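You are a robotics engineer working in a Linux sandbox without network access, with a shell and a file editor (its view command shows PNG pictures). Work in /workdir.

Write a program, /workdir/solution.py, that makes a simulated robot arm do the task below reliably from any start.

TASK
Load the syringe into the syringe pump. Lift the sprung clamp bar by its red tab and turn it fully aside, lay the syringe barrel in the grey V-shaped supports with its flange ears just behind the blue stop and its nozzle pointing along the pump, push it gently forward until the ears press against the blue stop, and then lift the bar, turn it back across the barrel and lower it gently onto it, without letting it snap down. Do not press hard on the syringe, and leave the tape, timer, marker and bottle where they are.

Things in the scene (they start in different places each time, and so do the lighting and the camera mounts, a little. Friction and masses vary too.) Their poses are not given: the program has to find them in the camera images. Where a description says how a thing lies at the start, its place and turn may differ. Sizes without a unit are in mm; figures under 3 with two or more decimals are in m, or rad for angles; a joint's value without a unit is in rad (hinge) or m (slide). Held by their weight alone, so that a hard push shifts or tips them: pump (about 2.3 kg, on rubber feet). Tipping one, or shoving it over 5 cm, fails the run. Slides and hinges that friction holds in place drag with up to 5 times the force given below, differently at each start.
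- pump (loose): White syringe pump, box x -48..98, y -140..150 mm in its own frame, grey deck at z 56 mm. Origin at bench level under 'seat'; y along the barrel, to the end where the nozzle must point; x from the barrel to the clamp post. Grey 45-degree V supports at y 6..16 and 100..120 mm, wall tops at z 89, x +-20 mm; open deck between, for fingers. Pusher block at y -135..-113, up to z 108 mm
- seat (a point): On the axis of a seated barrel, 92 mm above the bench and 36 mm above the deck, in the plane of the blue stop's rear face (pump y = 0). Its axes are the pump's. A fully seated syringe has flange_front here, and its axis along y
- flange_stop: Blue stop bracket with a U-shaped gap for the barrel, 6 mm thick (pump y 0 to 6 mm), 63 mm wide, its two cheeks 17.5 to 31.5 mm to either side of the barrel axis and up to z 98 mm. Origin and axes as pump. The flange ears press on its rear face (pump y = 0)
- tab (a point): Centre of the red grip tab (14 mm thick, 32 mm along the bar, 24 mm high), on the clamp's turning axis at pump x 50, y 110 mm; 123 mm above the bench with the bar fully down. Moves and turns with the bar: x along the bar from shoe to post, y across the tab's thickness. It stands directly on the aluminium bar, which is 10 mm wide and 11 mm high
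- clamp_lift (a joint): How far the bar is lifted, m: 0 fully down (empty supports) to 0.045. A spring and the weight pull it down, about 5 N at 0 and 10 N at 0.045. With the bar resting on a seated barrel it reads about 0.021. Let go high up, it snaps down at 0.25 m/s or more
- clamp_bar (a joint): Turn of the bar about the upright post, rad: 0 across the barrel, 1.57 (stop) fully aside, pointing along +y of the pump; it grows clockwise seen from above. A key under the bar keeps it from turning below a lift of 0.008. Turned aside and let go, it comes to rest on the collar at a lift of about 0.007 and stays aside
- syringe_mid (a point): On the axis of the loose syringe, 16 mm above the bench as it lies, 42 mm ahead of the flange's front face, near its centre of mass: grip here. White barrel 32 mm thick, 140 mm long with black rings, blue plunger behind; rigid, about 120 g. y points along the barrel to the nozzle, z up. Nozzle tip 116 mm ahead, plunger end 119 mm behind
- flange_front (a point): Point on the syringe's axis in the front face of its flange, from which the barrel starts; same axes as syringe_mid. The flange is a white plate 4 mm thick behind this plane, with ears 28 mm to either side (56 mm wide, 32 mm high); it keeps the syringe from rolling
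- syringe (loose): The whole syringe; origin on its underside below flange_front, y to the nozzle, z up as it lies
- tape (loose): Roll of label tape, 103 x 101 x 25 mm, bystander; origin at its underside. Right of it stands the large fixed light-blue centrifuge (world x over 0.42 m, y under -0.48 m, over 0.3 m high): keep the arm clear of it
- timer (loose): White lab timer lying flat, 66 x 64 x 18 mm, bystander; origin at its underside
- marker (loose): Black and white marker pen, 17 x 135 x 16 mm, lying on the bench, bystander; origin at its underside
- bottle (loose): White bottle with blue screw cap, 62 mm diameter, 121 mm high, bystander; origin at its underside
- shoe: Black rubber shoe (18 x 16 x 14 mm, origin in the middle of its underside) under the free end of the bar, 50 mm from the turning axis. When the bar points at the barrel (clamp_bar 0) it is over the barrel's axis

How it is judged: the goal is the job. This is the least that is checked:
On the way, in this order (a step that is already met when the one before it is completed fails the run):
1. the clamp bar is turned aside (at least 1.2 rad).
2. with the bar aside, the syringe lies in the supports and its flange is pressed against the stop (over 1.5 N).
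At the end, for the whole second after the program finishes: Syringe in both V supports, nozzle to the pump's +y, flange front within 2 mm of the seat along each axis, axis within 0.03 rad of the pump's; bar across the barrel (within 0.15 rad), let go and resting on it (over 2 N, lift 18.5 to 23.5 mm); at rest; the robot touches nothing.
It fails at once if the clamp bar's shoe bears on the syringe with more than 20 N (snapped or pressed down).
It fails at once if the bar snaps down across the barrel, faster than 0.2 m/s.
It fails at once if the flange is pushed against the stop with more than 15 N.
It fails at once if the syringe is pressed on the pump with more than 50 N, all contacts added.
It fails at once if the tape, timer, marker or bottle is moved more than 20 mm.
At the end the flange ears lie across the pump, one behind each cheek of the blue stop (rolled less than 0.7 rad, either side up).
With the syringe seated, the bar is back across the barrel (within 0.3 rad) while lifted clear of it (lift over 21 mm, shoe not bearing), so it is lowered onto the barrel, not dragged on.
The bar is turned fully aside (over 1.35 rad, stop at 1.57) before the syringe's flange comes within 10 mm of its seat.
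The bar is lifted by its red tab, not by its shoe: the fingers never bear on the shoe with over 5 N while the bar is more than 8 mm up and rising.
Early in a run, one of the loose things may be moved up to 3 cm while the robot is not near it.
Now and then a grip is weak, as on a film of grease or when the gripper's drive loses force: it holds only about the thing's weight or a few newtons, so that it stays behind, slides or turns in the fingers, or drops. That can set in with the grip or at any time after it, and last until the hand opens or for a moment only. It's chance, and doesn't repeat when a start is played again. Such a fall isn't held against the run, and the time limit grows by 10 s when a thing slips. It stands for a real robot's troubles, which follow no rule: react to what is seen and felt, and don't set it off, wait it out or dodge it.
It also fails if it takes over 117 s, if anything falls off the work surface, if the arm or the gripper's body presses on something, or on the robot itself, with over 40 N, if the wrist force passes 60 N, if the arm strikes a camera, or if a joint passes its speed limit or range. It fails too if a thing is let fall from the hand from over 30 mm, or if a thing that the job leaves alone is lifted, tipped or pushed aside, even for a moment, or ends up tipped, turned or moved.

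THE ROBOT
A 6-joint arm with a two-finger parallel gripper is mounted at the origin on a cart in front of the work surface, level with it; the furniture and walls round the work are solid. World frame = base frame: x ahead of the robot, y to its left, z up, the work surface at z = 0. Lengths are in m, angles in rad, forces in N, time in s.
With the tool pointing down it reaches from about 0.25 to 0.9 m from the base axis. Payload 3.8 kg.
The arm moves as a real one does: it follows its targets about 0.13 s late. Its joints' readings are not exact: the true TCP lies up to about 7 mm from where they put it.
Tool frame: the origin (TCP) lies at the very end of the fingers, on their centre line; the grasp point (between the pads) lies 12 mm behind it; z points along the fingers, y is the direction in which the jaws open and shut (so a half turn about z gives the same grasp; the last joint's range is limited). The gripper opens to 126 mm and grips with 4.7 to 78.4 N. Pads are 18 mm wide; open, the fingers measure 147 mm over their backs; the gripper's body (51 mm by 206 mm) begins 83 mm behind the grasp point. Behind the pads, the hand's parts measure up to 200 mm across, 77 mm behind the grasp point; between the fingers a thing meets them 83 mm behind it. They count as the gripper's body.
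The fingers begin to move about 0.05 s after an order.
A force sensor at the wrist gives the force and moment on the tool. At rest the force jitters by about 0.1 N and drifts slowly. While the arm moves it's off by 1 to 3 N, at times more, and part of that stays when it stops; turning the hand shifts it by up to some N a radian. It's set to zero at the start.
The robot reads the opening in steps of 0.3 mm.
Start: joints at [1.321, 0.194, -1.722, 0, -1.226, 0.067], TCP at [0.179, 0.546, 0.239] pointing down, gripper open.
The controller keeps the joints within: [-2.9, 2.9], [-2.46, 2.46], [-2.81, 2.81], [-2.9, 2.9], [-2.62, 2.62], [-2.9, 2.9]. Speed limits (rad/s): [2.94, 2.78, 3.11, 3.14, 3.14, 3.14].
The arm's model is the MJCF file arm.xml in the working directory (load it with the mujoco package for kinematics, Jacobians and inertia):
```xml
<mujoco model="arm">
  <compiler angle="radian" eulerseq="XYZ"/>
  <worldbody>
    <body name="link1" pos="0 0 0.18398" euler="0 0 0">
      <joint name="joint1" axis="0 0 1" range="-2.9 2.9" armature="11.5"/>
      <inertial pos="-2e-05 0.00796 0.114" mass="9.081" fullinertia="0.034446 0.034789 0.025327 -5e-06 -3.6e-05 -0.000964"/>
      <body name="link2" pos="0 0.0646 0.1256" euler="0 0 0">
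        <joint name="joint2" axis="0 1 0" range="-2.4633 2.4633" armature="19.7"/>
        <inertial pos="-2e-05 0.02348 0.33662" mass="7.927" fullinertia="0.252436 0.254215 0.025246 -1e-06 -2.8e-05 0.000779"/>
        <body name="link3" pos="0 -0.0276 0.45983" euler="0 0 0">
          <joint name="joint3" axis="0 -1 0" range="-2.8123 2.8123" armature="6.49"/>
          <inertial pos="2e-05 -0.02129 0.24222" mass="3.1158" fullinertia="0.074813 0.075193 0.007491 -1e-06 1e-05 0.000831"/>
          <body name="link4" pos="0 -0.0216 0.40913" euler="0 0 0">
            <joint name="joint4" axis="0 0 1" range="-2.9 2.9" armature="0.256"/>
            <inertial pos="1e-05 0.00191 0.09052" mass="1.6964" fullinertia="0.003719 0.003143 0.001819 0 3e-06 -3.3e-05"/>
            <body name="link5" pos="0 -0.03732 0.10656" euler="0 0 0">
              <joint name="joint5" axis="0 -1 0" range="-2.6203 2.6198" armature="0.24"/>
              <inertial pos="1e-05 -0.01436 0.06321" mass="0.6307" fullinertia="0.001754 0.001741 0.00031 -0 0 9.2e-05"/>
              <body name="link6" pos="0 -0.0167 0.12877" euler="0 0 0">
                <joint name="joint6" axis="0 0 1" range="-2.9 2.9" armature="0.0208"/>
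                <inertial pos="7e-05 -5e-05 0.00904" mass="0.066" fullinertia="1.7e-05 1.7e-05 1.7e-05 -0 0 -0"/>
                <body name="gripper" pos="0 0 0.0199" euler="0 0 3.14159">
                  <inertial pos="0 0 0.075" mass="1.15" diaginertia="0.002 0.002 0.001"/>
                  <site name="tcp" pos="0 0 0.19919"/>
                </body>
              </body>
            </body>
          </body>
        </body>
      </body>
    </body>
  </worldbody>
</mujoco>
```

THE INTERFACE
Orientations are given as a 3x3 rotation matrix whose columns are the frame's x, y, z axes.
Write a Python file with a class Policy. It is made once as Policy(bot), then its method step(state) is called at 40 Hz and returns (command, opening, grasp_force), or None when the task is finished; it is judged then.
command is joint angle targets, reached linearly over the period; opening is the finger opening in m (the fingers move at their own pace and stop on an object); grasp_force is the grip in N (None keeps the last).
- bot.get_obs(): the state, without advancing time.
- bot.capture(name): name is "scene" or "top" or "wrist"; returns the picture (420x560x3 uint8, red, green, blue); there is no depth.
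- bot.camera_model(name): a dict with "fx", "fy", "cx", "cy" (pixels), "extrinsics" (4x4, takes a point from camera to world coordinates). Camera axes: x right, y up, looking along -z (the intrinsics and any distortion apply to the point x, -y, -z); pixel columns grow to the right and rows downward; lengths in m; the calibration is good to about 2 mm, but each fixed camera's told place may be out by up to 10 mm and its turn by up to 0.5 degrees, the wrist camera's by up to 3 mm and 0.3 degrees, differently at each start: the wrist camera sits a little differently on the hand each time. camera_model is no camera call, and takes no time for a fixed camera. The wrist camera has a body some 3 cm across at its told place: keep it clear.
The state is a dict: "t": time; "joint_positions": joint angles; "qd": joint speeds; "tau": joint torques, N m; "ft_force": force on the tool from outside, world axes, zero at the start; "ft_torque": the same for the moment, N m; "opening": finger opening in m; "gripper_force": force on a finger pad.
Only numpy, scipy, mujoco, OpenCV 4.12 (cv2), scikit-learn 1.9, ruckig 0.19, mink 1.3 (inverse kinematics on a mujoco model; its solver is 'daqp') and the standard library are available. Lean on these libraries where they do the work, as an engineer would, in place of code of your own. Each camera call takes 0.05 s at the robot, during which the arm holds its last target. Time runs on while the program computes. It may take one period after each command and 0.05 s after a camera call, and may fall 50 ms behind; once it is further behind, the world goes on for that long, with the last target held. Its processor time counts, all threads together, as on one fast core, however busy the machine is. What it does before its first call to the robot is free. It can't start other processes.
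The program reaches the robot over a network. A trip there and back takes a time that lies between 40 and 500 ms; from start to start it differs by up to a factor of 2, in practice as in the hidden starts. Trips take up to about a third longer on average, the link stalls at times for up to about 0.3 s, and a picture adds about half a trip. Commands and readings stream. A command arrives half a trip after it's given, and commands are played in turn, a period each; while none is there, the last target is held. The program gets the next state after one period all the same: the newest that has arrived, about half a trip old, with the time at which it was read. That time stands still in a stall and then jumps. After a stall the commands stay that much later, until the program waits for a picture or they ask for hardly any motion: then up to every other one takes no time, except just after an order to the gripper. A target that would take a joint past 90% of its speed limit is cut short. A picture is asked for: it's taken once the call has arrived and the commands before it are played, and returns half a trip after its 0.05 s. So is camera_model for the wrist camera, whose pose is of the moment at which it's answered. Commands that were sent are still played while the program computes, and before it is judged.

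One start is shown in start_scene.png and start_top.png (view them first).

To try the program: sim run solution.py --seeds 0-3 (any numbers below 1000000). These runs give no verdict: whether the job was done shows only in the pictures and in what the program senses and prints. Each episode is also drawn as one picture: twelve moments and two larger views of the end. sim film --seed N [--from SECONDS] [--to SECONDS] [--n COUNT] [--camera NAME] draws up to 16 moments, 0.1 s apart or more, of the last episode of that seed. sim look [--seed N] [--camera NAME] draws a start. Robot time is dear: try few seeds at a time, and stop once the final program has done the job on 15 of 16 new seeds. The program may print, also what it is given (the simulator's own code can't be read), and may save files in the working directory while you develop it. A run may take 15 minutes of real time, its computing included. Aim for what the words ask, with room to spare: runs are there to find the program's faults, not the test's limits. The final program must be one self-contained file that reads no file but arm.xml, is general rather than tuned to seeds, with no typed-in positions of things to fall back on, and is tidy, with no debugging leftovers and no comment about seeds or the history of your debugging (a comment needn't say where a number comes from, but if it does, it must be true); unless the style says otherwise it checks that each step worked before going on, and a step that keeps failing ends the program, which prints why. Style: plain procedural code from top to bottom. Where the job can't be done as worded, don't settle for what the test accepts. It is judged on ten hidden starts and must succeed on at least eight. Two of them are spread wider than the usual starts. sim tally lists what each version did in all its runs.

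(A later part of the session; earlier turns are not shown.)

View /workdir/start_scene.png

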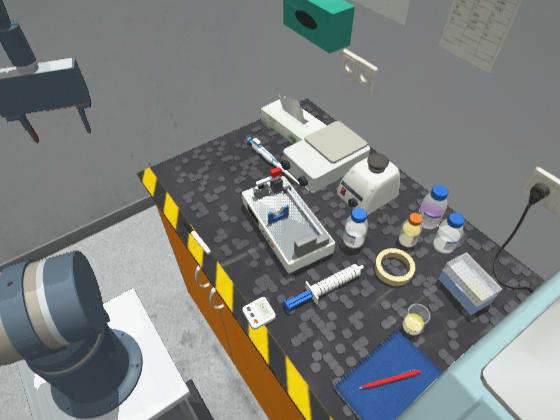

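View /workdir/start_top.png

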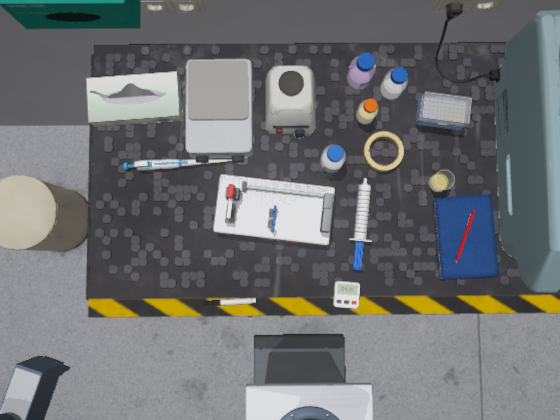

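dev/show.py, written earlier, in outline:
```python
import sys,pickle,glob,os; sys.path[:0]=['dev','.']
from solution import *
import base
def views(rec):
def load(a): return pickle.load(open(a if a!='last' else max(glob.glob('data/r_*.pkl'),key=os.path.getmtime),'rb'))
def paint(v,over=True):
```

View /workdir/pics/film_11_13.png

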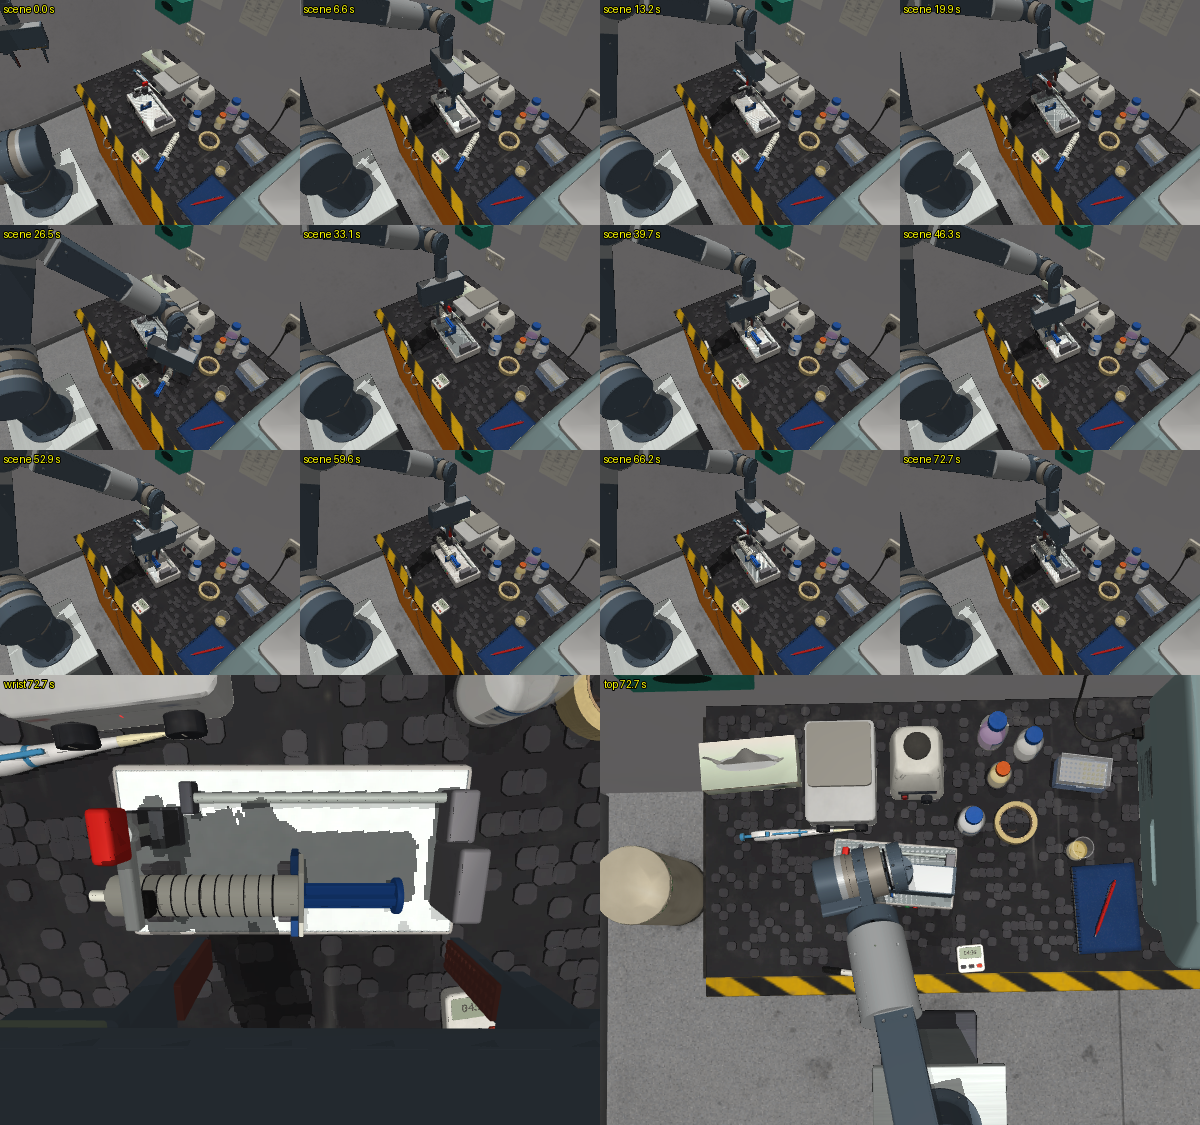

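```bash
cd /workdir && cat > dev/latch.py <<'E'
import sys; sys.path.insert(0,'dev')
from show import *
np.set_printoptions(precision=1,suppress=True,linewidth=220,floatmode='fixed',sign=' ')
m=mujoco.MjModel.from_xml_path('arm.xml'); d=mujoco.MjData(m)
def ext(s):
    d.qpos[:]=s['joint_positions']; d.qvel[:]=0; mujoco.mj_forward(m,d)
    jp=np.zeros((3,6)); jr=np.zeros((3,6)); b=m.body('gripper').id
    mujoco.mj_jac(m,d,jp,jr,d.xpos[b],b)
    return jp.T@s['ft_force']+jr.T@s['ft_torque'], d.qfrc_bias.copy()
f,t0,t1,k=sys.argv[1],float(sys.argv[2]),float(sys.argv[3]),int(sys.argv[4])
L=[l for l in load(f)['log'] if t0<=l[2]['t']<=t1]
for i in range(0,len(L)-k,k):
    n,c,s=L[i]; e=np.mean([ext(l[2])[0] for l in L[i:i+k]],0); g=ext(s)[1]
    tau=np.mean([l[2]['tau'] for l in L[i:i+k]],0)
    print('%.2f'%s['t'],'err',(c[0]-s['joint_positions'])*1000,'tau-g',tau-g,'ext',e,'|F| %.1f'%norm(np.mean([l[2]['ft_force'] for l in L[i:i+k]],0)),n[-2])
E
python dev/latch.py data/r_2225477.pkl 54.3 63.2 5 | cut -c1-200; echo; python dev/latch.py data/r_2225535.pkl 11.6 17.6 5| cut -c1-200
```

```text
54.53 err [ 0.1 -0.3  0.4 -0.1 -0.9  0.0] tau-g [-15.2  22.5  -6.6  -2.8   1.7  -0.5] ext [-2.0  0.1 -0.1 -1.0  0.1 -0.1] |F| 3.2 move:507
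54.66 err [ 0.1 -4.6  3.2 -0.1 -8.0  0.0] tau-g [-15.1  21.9  -6.2  -2.9   1.5  -0.5] ext [-1.9  0.1 -0.1 -0.9  0.1 -0.1] |F| 3.2 move:507
54.78 err [  0.0  -9.9   6.8  -0.1 -16.9   0.0] tau-g [-15.0  11.7  -3.5  -2.9   0.3  -0.5] ext [-1.9  0.1 -0.1 -1.0  0.1 -0.1] |F| 3.2 move:507
54.91 err [  0.0 -15.1  10.6  -0.1 -25.8   0.0] tau-g [-14.9 -22.9   5.8  -3.0  -4.1  -0.5] ext [-1.6  0.5  1.1 -0.9  1.3 -0.1] |F| 4.4 move:507
55.03 err [  0.0 -20.1  14.1  -0.2 -32.2   0.1] tau-g [-14.9 -38.6  10.4  -3.0  -5.9  -0.5] ext [ 0.3  3.0  1.3  0.1  2.9 -0.1] |F| 10.1 move:507
55.16 err [ -0.0 -21.2  15.1  -0.2 -32.2   0.1] tau-g [-14.9 -34.4   9.8  -3.0  -5.6  -0.5] ext [ 0.5  3.4  0.6  0.3  2.7 -0.1] |F| 10.0 move:507
55.27 err [ -0.0 -21.1  15.6  -0.2 -32.5   0.1] tau-g [-14.9 -33.8  10.1  -3.0  -5.5  -0.5] ext [ 0.3  4.0  0.0  0.3  2.6 -0.1] |F| 10.5 move:507
55.41 err [ -0.0 -17.2  13.0  -0.2 -25.8   0.1] tau-g [-14.9 -34.4  10.5  -3.0  -5.5  -0.5] ext [ 0.5  4.5 -0.4  0.4  2.6 -0.1] |F| 11.1 move:507
55.53 err [ -0.0 -12.4   9.2  -0.2 -16.9   0.1] tau-g [-14.9 -32.1  10.1  -3.0  -5.3  -0.5] ext [ 0.4  4.5 -0.4  0.4  2.5 -0.1] |F| 10.9 wrist_view:566
55.66 err [-0.0 -8.3  6.0 -0.2 -9.7  0.1] tau-g [-14.9 -29.6   9.7  -3.0  -5.0  -0.5] ext [ 0.5  4.3 -0.7  0.4  2.2 -0.1] |F| 9.9 wrist_view:566
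55.78 err [-0.0 -7.2  5.3 -0.2 -8.1  0.1] tau-g [-14.9 -31.7  10.3  -3.0  -5.2  -0.5] ext [ 0.6  4.2 -0.4  0.4  2.3 -0.1] |F| 10.1 wrist_view:566
55.91 err [-0.0 -7.3  5.3 -0.2 -8.0  0.1] tau-g [-14.9 -31.7  10.3  -3.0  -5.3  -0.5] ext [ 0.6  4.1 -0.3  0.4  2.4 -0.1] |F| 10.2 wrist_view:566
56.34 err [-0.0 -7.2  5.3 -0.2 -8.0 -2.0] tau-g [-14.9 -31.6  10.3  -3.0  -5.3  -0.5] ext [ 0.7  4.1 -0.3  0.4  2.4 -0.1] |F| 10.2 move:507
56.47 err [ -0.0  -7.3   5.4  -0.2  -8.0 -38.4] tau-g [-14.9 -31.6  10.3  -3.0  -5.3  -0.5] ext [ 0.6  4.1 -0.3  0.4  2.4 -0.1] |F| 10.2 move:507
56.59 err [  -0.0   -7.3    5.3   -0.2   -8.0 -125.7] tau-g [-14.9 -31.6  10.3  -3.0  -5.3  -0.6] ext [ 0.4  4.1 -0.3  0.4  2.4 -0.0] |F| 10.1 move:507
56.72 err [   0.0   -7.2    5.4   -0.2   -8.0 -210.1] tau-g [-14.9 -31.6  10.3  -3.0  -5.3  -0.7] ext [ 0.3  4.1 -0.4  0.5  2.3  0.1] |F| 10.0 move:507
56.84 err [   0.0   -7.2    5.4   -0.2   -8.0 -250.6] tau-g [-14.9 -31.6  10.3  -3.0  -5.3  -0.8] ext [ 0.8  4.1 -0.7  0.7  2.1  0.1] |F| 9.7 move:507
56.97 err [  -0.0   -7.3    5.4   -0.3   -7.9 -260.3] tau-g [-14.9 -31.6  10.3  -3.0  -5.3  -0.8] ext [ 1.0  4.3 -1.0  0.8  1.9  0.1] |F| 9.5 move:507
57.09 err [  -0.0   -7.3    5.4   -0.3   -7.9 -261.9] tau-g [-14.9 -31.6  10.3  -3.0  -5.0  -0.8] ext [ 1.3  4.7 -1.2  1.0  2.0  0.1] |F| 10.3 move:507
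57.22 err [  -0.0   -7.3    5.4   -0.3   -7.4 -262.2] tau-g [-14.9 -31.6  10.3  -3.0  -4.9  -0.8] ext [ 1.6  4.3 -1.2  1.2  1.8  0.1] |F| 9.6 move:507
57.34 err [  -0.0   -7.3    5.4   -0.3   -7.4 -262.3] tau-g [-14.9 -31.6  10.3  -3.0  -4.9  -0.8] ext [ 2.0  4.3 -1.3  1.3  1.7  0.1] |F| 9.6 move:507
57.47 err [  -0.0   -7.3    5.4   -0.3   -7.3 -262.3] tau-g [-14.9 -31.6  10.3  -3.0  -4.6  -0.8] ext [ 2.0  4.5 -1.4  1.3  1.7  0.1] |F| 9.9 move:507
57.59 err [  -0.0   -7.3    5.4   -0.3   -6.9 -262.3] tau-g [-14.9 -31.6  10.3  -3.0  -4.6  -0.8] ext [ 1.8  4.3 -1.4  1.3  1.6  0.1] |F| 9.3 move:507
57.72 err [  -0.0   -7.3    5.4   -0.3   -6.8 -262.3] tau-g [-14.9 -31.6  10.3  -3.0  -4.6  -0.8] ext [ 1.8  4.3 -1.8  1.3  1.3  0.1] |F| 8.8 move:507
57.84 err [  -0.0   -7.3    5.5   -0.3   -6.5 -262.3] tau-g [-14.9 -31.6  10.3  -3.0  -4.2  -0.8] ext [ 2.0  4.6 -2.1  1.4  1.4  0.1] |F| 9.6 move:507
57.97 err [  -0.0   -7.3    5.5   -0.3   -6.3 -262.3] tau-g [-14.9 -31.6  10.3  -3.0  -4.3  -0.8] ext [ 1.5  4.8 -2.5  1.3  1.2  0.1] |F| 9.4 move:507
58.09 err [  -0.0   -7.3    5.5   -0.3   -6.2 -262.3] tau-g [-14.9 -31.6  10.3  -3.0  -4.2  -0.8] ext [ 1.4  4.8 -2.9  1.2  0.9  0.1] |F| 9.0 move:507
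58.22 err [  -0.0   -7.3    5.5   -0.3   -5.7 -262.3] tau-g [-14.9 -31.6  10.3  -3.0  -3.9  -0.8] ext [ 0.8  4.8 -2.3  1.0  1.2  0.1] |F| 9.2 move:507
58.34 err [   0.0   -7.3    5.5   -0.3   -5.7 -254.9] tau-g [-14.9 -31.6  10.3  -3.0  -3.9  -0.8] ext [ 0.7  4.3 -2.4  0.8  0.9  0.1] |F| 8.0 move:507
58.47 err [   0.0   -7.2    5.6   -0.2   -5.6 -200.2] tau-g [-14.9 -31.6  10.3  -3.0  -3.9  -0.8] ext [-0.1  4.7 -3.0  0.5  0.6  0.1] |F| 8.2 move:507
58.59 err [   0.0   -7.3    5.5   -0.2   -5.5 -106.9] tau-g [-14.9 -31.6  10.3  -3.0  -3.6  -0.7] ext [-0.4  5.0 -3.1  0.4  0.8  0.1] |F| 8.9 wrist_view:566
58.72 err [  0.0  -7.3   5.5  -0.2  -5.1 -34.9] tau-g [-14.8 -35.7  11.8  -3.0  -3.8  -0.6] ext [-0.4  5.2 -3.1  0.3  0.8  0.1] |F| 9.2 wrist_view:566
58.84 err [ 0.0 -7.0  5.5 -0.2 -4.4 -7.0] tau-g [-14.8 -38.2  15.1  -3.1  -3.8  -0.6] ext [-0.6  5.4 -3.1  0.2  1.0  0.1] |F| 9.8 wrist_view:566
58.97 err [ 0.0 -4.2  3.9 -0.2 -1.1 -1.2] tau-g [-14.7 -33.9  15.6  -3.1  -2.3  -0.6] ext [-1.2  6.1 -5.4  0.1 -0.5  0.1] |F| 9.9 wrist_view:566
59.09 err [ 0.0 -1.6  2.6 -0.2  1.4 -0.2] tau-g [-14.7 -34.2  17.5  -3.2  -1.4  -0.6] ext [-1.5  6.6 -7.2 -0.0 -1.6  0.1] |F| 11.1 wrist_view:566
59.52 err [ 0.1  0.6  1.3 -0.2  4.4 -0.1] tau-g [-14.7 -35.1  17.8  -3.2  -1.2  -0.6] ext [-1.6  6.6 -7.4 -0.0 -1.7  0.1] |F| 11.3 move:507
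59.65 err [ 0.0  6.0 -3.2 -0.2 14.2 -0.0] tau-g [-14.7 -34.0  17.4  -3.2  -1.1  -0.6] ext [-1.6  6.6 -7.4 -0.0 -1.7  0.1] |F| 11.2 move:507
59.77 err [ 0.0 11.6 -7.6 -0.2 24.2 -0.1] tau-g [-14.7 -15.9  11.9  -3.2   1.1  -0.6] ext [-1.6  6.6 -7.4 -0.0 -1.8  0.1] |F| 11.2 move:507
59.90 err [ 0.0 13.8 -9.2 -0.2 28.1 -0.0] tau-g [-14.7  16.4   1.3  -3.2   5.1  -0.6] ext [-1.6  6.7 -7.9 -0.0 -2.1  0.1] |F| 11.6 move:507
60.02 err [ 0.1 13.7 -9.3 -0.2 22.2 -0.0] tau-g [-14.7  27.2  -5.7  -3.2   4.8  -0.6] ext [-1.1  6.1 -7.0 -0.0 -2.0  0.1] |F| 9.8 wait_until:483
60.15 err [ 0.0 10.6 -7.7 -0.2 14.3 -0.0] tau-g [-14.7  19.3  -3.3  -3.2   4.5  -0.6] ext [-1.2  6.3 -6.8  0.0 -1.7  0.1] |F| 10.0 wait_until:483
60.27 err [ 0.0  8.9 -6.3 -0.2 11.3 -0.0] tau-g [-14.7  21.7  -3.9  -3.2   4.6  -0.6] ext [-1.3  6.3 -6.9 -0.0 -1.8  0.1] |F| 10.0 wait_until:483
60.40 err [ 0.0  8.6 -6.0 -0.2 10.7 -0.0] tau-g [-14.6  22.1  -4.0  -3.2   4.6  -0.6] ext [-1.3  6.4 -7.0 -0.0 -1.8  0.1] |F| 10.2 wait_until:483
60.52 err [ 0.0  8.6 -6.0 -0.2 10.7 -0.0] tau-g [-14.6  22.2  -4.0  -3.2   4.6  -0.6] ext [-1.3  6.4 -7.0 -0.0 -1.8  0.1] |F| 10.2 wait_until:483
60.65 err [ 0.0  8.5 -6.0 -0.2 10.7 -0.0] tau-g [-14.6  22.2  -4.0  -3.2   4.6  -0.6] ext [-1.3  6.4 -6.9 -0.0 -1.8  0.1] |F| 10.1 wait_until:483
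60.77 err [ 0.0  8.5 -6.0 -0.2 10.7 -0.0] tau-g [-14.7  22.2  -4.0  -3.2   4.6  -0.6] ext [-1.3  6.4 -6.9 -0.0 -1.8  0.1] |F| 10.2 wait_until:483
60.90 err [ 0.0  8.5 -6.0 -0.2 10.7 -0.0] tau-g [-14.7  22.1  -4.0  -3.2   4.6  -0.6] ext [-1.3  6.4 -6.9 -0.0 -1.8  0.1] |F| 10.1 wait_until:483
61.02 err [ 0.0  8.5 -6.0 -0.2 10.7 -0.0] tau-g [-14.6  22.1  -4.0  -3.2   4.6  -0.6] ext [-1.3  6.4 -7.0 -0.0 -1.8  0.1] |F| 10.2 wait_until:483
61.15 err [ 0.0  8.5 -6.0 -0.2 10.7 -0.1] tau-g [-14.7  22.1  -4.0  -3.2   4.6  -0.6] ext [-1.3  6.4 -6.9 -0.0 -1.8  0.1] |F| 10.1 wait_until:483
61.27 err [ 0.0  8.5 -6.0 -0.2 10.7 -0.0] tau-g [-14.7  22.1  -4.0  -3.2   4.6  -0.6] ext [-1.3  6.4 -7.0 -0.0 -1.8  0.1] |F| 10.2 wait_until:483
61.40 err [ 0.0  8.6 -6.0 -0.2 10.7 -0.0] tau-g [-14.7  22.1  -4.0  -3.2   4.6  -0.6] ext [-1.3  6.4 -6.9 -0.0 -1.8  0.1] |F| 10.2 wait_until:483
61.52 err [ 0.0  8.5 -6.0 -0.2 10.7 -0.0] tau-g [-14.7  22.1  -4.0  -3.2   4.6  -0.6] ext [-1.3  6.4 -6.9 -0.0 -1.8  0.1] |F| 10.1 settle:492
61.65 err [ 0.0  8.7 -6.2 -0.2 11.0 -0.0] tau-g [-14.7  22.1  -4.0  -3.2   4.6  -0.6] ext [-1.3  6.3 -6.9 -0.0 -1.8  0.1] |F| 10.1 move:507
61.77 err [ 0.0 10.2 -7.3 -0.2 13.6 -0.0] tau-g [-14.6  24.9  -4.8  -3.2   4.7  -0.6] ext [-1.1  6.3 -6.9  0.2 -1.8  0.1] |F| 10.0 move:507
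61.90 err [ 0.0 11.5 -8.0 -0.2 15.1 -0.0] tau-g [-14.6  24.2  -4.5  -3.2   4.6  -0.6] ext [-0.9  5.8 -6.4  0.3 -1.7  0.1] |F| 9.1 move:507
62.02 err [ 0.0 11.4 -8.1 -0.2 15.2 -0.0] tau-g [-14.6  24.8  -5.1  -3.3   4.6  -0.6] ext [-1.0  5.7 -6.2  0.3 -1.7  0.1] |F| 8.8 move:507
62.15 err [ 0.0 10.6 -7.6 -0.2 14.0 -0.0] tau-g [-14.6  24.7  -5.2  -3.3   4.5  -0.7] ext [-0.7  5.7 -6.0  0.3 -1.5  0.1] |F| 8.7 move:507
62.27 err [ 0.0  8.9 -6.4 -0.2 11.5 -0.0] tau-g [-14.5  24.5  -5.8  -3.4   4.0  -0.6] ext [-0.5  4.9 -5.0  0.3 -1.1  0.1] |F| 7.5 move:507
62.40 err [ 0.0  5.8 -4.5 -0.2  7.0 -0.1] tau-g [-14.5  27.9  -8.9  -3.5   3.8  -0.6] ext [-1.7 -3.5  1.4 -0.9 -0.9  0.0] |F| 7.3 lower_bar:652
62.52 err [ 0.1  4.5 -4.6 -0.1  5.5  0.0] tau-g [-14.4  33.7 -12.4  -3.2   4.5  -0.7] ext [-2.3 -4.9  1.4 -1.3 -1.6  0.0] |F| 10.6 wait_until:483
62.65 err [ 0.1  3.3 -4.4  0.7  3.9 -0.0] tau-g [-14.4  31.5 -11.9  -2.7   4.1  -0.6] ext [-2.0 -4.0  1.3 -1.1 -1.2  0.0] |F| 8.5 wait_until:483
62.77 err [ 0.0  2.2 -3.4  0.9  0.4  0.0] tau-g [-14.4  28.5 -10.8  -2.5   2.6  -0.6] ext [-0.4  0.0  0.2 -0.1  0.1 -0.0] |F| 0.9 wait_until:483
62.90 err [ 0.0  1.2 -2.0  0.9 -0.7  0.0] tau-g [-14.4  27.5 -10.1  -2.2   2.5  -0.6] ext [-0.3  0.0  0.1 -0.1  0.0 -0.0] |F| 0.6 wait_until:483
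63.02 err [ 0.0 -2.3  1.1  0.9 -5.3  0.0] tau-g [-14.4  27.6 -10.1  -1.8   2.3  -0.6] ext [-0.3  0.1  0.1 -0.1  0.1 -0.0] |F| 0.7 move:507

11.60 err [-0.4 -0.3  0.4 -0.1 -0.9  0.0] tau-g [10.8 22.4 -6.4 -1.9  2.4  0.6] ext [ 1.9 -0.3  0.6  0.8  0.2 -0.0] |F| 3.0 move:507
11.72 err [-0.4 -4.4  3.1 -0.1 -7.7  0.1] tau-g [10.0 21.9 -6.1 -1.9  2.4  0.6] ext [ 1.9 -0.3  0.6  0.8  0.2 -0.0] |F| 2.9 move:507
11.85 err [ -0.4  -9.5   6.6  -0.1 -16.2   0.0] tau-g [ 9.1 19.8 -5.4 -1.9  2.3  0.6] ext [ 1.9 -0.3  0.6  0.8  0.2 -0.0] |F| 2.9 move:507
11.97 err [ -0.4 -14.5  10.2  -0.2 -24.8   0.0] tau-g [ 8.3 -1.1  0.0 -2.0 -0.3  0.6] ext [ 1.9 -0.3  0.6  0.8  0.2 -0.0] |F| 2.9 move:507
12.10 err [ -0.4 -17.0  12.1  -0.1 -29.3   0.0] tau-g [  7.6 -35.6   9.7  -2.1  -4.8   0.6] ext [ 2.2  1.3  1.6  1.0  1.9 -0.0] |F| 7.1 move:507
12.22 err [ -0.4 -15.8  11.1  -0.1 -23.9   0.0] tau-g [  7.4 -36.7  10.7  -2.1  -5.1   0.6] ext [ 2.1  3.4  0.6  1.0  2.3 -0.1] |F| 9.8 wrist_view:566
12.35 err [ -0.4 -10.7   7.4  -0.2 -14.3   0.1] tau-g [  7.4 -30.2   9.7  -2.1  -4.6   0.6] ext [ 2.1  3.8 -0.1  1.0  1.9 -0.1] |F| 9.3 wrist_view:566
12.47 err [-0.4 -6.9  5.0 -0.1 -8.2  0.0] tau-g [  6.9 -32.7  10.6  -2.1  -4.7   0.6] ext [ 2.0  3.8 -0.0  1.0  2.0 -0.1] |F| 9.4 wrist_view:566
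12.60 err [-0.4 -4.9  3.5 -0.1 -4.8  0.1] tau-g [  6.2 -34.4  11.3  -2.1  -4.4   0.6] ext [ 1.7  4.1 -0.6  1.0  1.7 -0.1] |F| 9.2 wrist_view:566
13.13 err [-0.4 -0.2  0.8 -0.1  1.2  0.7] tau-g [  2.7 -34.4  14.1  -2.4  -2.6   0.6] ext [ 1.4  4.8 -3.4  1.0 -0.1 -0.1] |F| 7.3 move:507
13.26 err [-0.4 -0.2  0.6 -0.1  1.5 26.5] tau-g [  1.9 -34.6  14.4  -2.4  -2.5   0.6] ext [ 1.3  4.8 -3.6  1.0 -0.3 -0.1] |F| 7.2 move:507
13.38 err [ -0.4  -0.1   0.4  -0.1   1.7 106.9] tau-g [  1.1 -34.6  14.6  -2.5  -2.4   0.7] ext [ 1.2  5.0 -3.9  1.0 -0.4 -0.1] |F| 7.4 move:507
13.51 err [ -0.4  -0.1   0.3  -0.2   1.8 204.6] tau-g [  0.3 -34.7  14.8  -2.6  -1.9   0.7] ext [ 1.3  5.3 -4.3  1.0 -0.5 -0.1] |F| 7.8 move:507
13.63 err [ -0.4  -0.0   0.3  -0.1   1.8 278.2] tau-g [ -0.0 -34.7  14.9  -2.6  -1.7   0.8] ext [ 1.6  5.2 -4.1  1.2 -0.5 -0.1] |F| 7.8 move:507
13.76 err [ -0.4  -0.0   0.2  -0.2   1.8 307.6] tau-g [ -0.0 -34.7  14.8  -2.6  -1.7   0.8] ext [ 1.9  5.2 -3.8  1.4 -0.4 -0.1] |F| 7.8 move:507
13.88 err [ -0.4  -0.0   0.2  -0.2   1.8 313.8] tau-g [  0.0 -34.7  14.7  -2.6  -1.7   0.8] ext [ 2.6  5.0 -3.9  1.7 -0.4 -0.1] |F| 8.1 move:507
14.01 err [ -0.4   0.0   0.1  -0.2   1.8 314.8] tau-g [  0.0 -34.6  14.5  -2.6  -1.7   0.8] ext [ 3.1  5.0 -3.7  1.9 -0.3 -0.1] |F| 8.5 move:507
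14.13 err [ -0.5  -0.0   0.1  -0.2   1.8 315.0] tau-g [  0.0 -34.5  14.4  -2.6  -1.7   0.8] ext [ 3.5  5.3 -3.7  2.2 -0.1 -0.1] |F| 9.3 move:507
14.26 err [ -0.5   0.0  -0.0  -0.3   1.8 315.0] tau-g [  0.0 -34.5  14.1  -2.6  -1.7   0.8] ext [ 3.2  5.4 -3.6  2.1  0.0 -0.1] |F| 9.3 move:507
14.38 err [ -0.5   0.0  -0.2  -0.2   1.8 321.7] tau-g [ -0.0 -34.4  14.0  -2.6  -1.7   0.8] ext [ 3.4  5.1 -3.1  2.1  0.2 -0.0] |F| 9.1 move:507
14.51 err [ -0.5   0.0  -0.2  -0.3   1.7 315.0] tau-g [ -0.0 -34.3  13.8  -2.6  -1.7   0.8] ext [ 3.5  5.3 -3.2  2.2  0.3 -0.1] |F| 9.6 move:507
14.63 err [ -0.5   0.1  -0.3  -0.3   1.7 315.0] tau-g [  0.0 -34.3  13.6  -2.6  -1.7   0.8] ext [ 3.7  5.0 -3.0  2.3  0.3 -0.1] |F| 9.4 move:507
14.75 err [ -0.5   0.1  -0.4  -0.3   1.7 321.6] tau-g [  0.0 -34.2  13.4  -2.6  -1.7   0.8] ext [ 4.0  4.8 -2.8  2.4  0.4 -0.1] |F| 9.5 move:507
14.88 err [ -0.5   0.1  -0.5  -0.3   1.7 315.0] tau-g [  0.0 -34.1  13.2  -2.6  -1.7   0.8] ext [ 4.0  4.9 -2.7  2.5  0.5 -0.1] |F| 9.7 move:507
15.00 err [ -0.5   0.1  -0.6  -0.3   1.7 321.7] tau-g [ -0.0 -34.1  13.0  -2.6  -1.7   0.8] ext [ 4.0  4.8 -2.5  2.5  0.7 -0.1] |F| 9.7 move:507
15.13 err [ -0.5   0.1  -0.6  -0.3   1.7 311.4] tau-g [  0.0 -34.0  12.9  -2.6  -1.7   0.8] ext [ 4.2  4.6 -2.2  2.5  0.8 -0.0] |F| 9.8 move:507
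15.26 err [ -0.5   0.1  -0.7  -0.3   1.6 268.5] tau-g [  0.0 -33.9  12.7  -2.6  -1.7   0.8] ext [ 3.9  4.3 -1.8  2.4  0.9 -0.0] |F| 9.3 move:507
15.38 err [ -0.5   0.1  -0.8  -0.3   1.7 177.0] tau-g [  0.0 -33.9  12.5  -2.6  -1.7   0.7] ext [ 4.0  4.4 -1.7  2.3  1.1 -0.0] |F| 9.7 move:507
15.51 err [-0.4  0.1 -0.8 -0.3  1.7 82.9] tau-g [  0.0 -33.8  12.4  -2.6  -1.7   0.7] ext [ 3.5  4.6 -2.0  2.2  1.0 -0.0] |F| 9.6 wrist_view:566
15.63 err [-0.5  0.1 -0.9 -0.2  1.6 22.9] tau-g [  0.0 -33.8  12.4  -2.6  -1.7   0.6] ext [ 3.3  4.6 -1.8  2.1  1.1 -0.0] |F| 9.4 wrist_view:566
15.76 err [-0.5  0.2 -0.9 -0.2  1.6  4.0] tau-g [ -0.0 -33.8  12.4  -2.6  -1.7   0.6] ext [ 3.4  4.6 -1.8  2.1  1.1 -0.0] |F| 9.6 wrist_view:566
15.88 err [-0.4  0.1 -0.9 -0.2  1.6  0.5] tau-g [  0.0 -33.8  12.4  -2.6  -1.7   0.6] ext [ 3.5  4.6 -1.7  2.1  1.1 -0.0] |F| 9.6 wrist_view:566
16.42 err [-0.5  0.7 -1.3 -0.3  2.6 -0.2] tau-g [  0.0 -33.8  12.3  -2.6  -1.7   0.6] ext [ 3.5  4.5 -1.7  2.1  1.1 -0.1] |F| 9.5 move:507
16.54 err [-0.4  5.7 -5.1 -0.2 11.3 -0.2] tau-g [  0.0 -33.8  12.4  -2.6  -1.7   0.6] ext [ 3.6  4.5 -1.7  2.1  1.1 -0.1] |F| 9.6 move:507
16.67 err [-0.5 11.3 -9.0 -0.2 20.9 -0.2] tau-g [  0.0 -30.7  11.5  -2.6  -1.4   0.6] ext [ 3.6  4.5 -1.7  2.1  1.1 -0.1] |F| 9.6 move:507
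16.79 err [ -0.5  14.6 -11.3  -0.2  26.4  -0.2] tau-g [ 0.0 -6.2  4.7 -2.6  1.5  0.6] ext [ 3.5  4.5 -1.9  2.1  1.0 -0.1] |F| 9.3 move:507
16.92 err [ -0.4  14.6 -11.1  -0.3  25.2  -0.2] tau-g [-0.2 27.5 -5.6 -2.6  4.6  0.6] ext [ 0.5  5.1 -5.2  1.1 -1.4  0.1] |F| 7.3 wait_until:483
17.04 err [-0.4 13.2 -9.8 -0.1 17.3 -0.8] tau-g [-0.4 24.5 -5.1 -2.6  4.6  0.4] ext [-1.1  5.1 -5.4  0.3 -1.7  0.1] |F| 7.3 wait_until:483
17.17 err [-0.4  9.0 -6.7 -0.1 10.3 -0.8] tau-g [-0.8 24.9 -5.9 -2.6  4.5  0.3] ext [-0.8  4.5 -4.8  0.3 -1.5  0.1] |F| 6.4 wait_until:483
17.29 err [-0.4  5.9 -4.5 -0.1  5.0 -0.8] tau-g [-1.6 25.7 -7.0 -2.7  3.8  0.2] ext [-0.6  0.2 -1.1  0.1 -0.9  0.1] |F| 2.1 wait_until:483
17.42 err [-0.4  3.8 -3.8 -0.1  2.6 -0.8] tau-g [-1.9 33.8 -9.7 -2.7  4.0  0.2] ext [ -0.1 -10.5   5.4  -0.4  -1.5   0.1] |F| 17.2 settle:492
```

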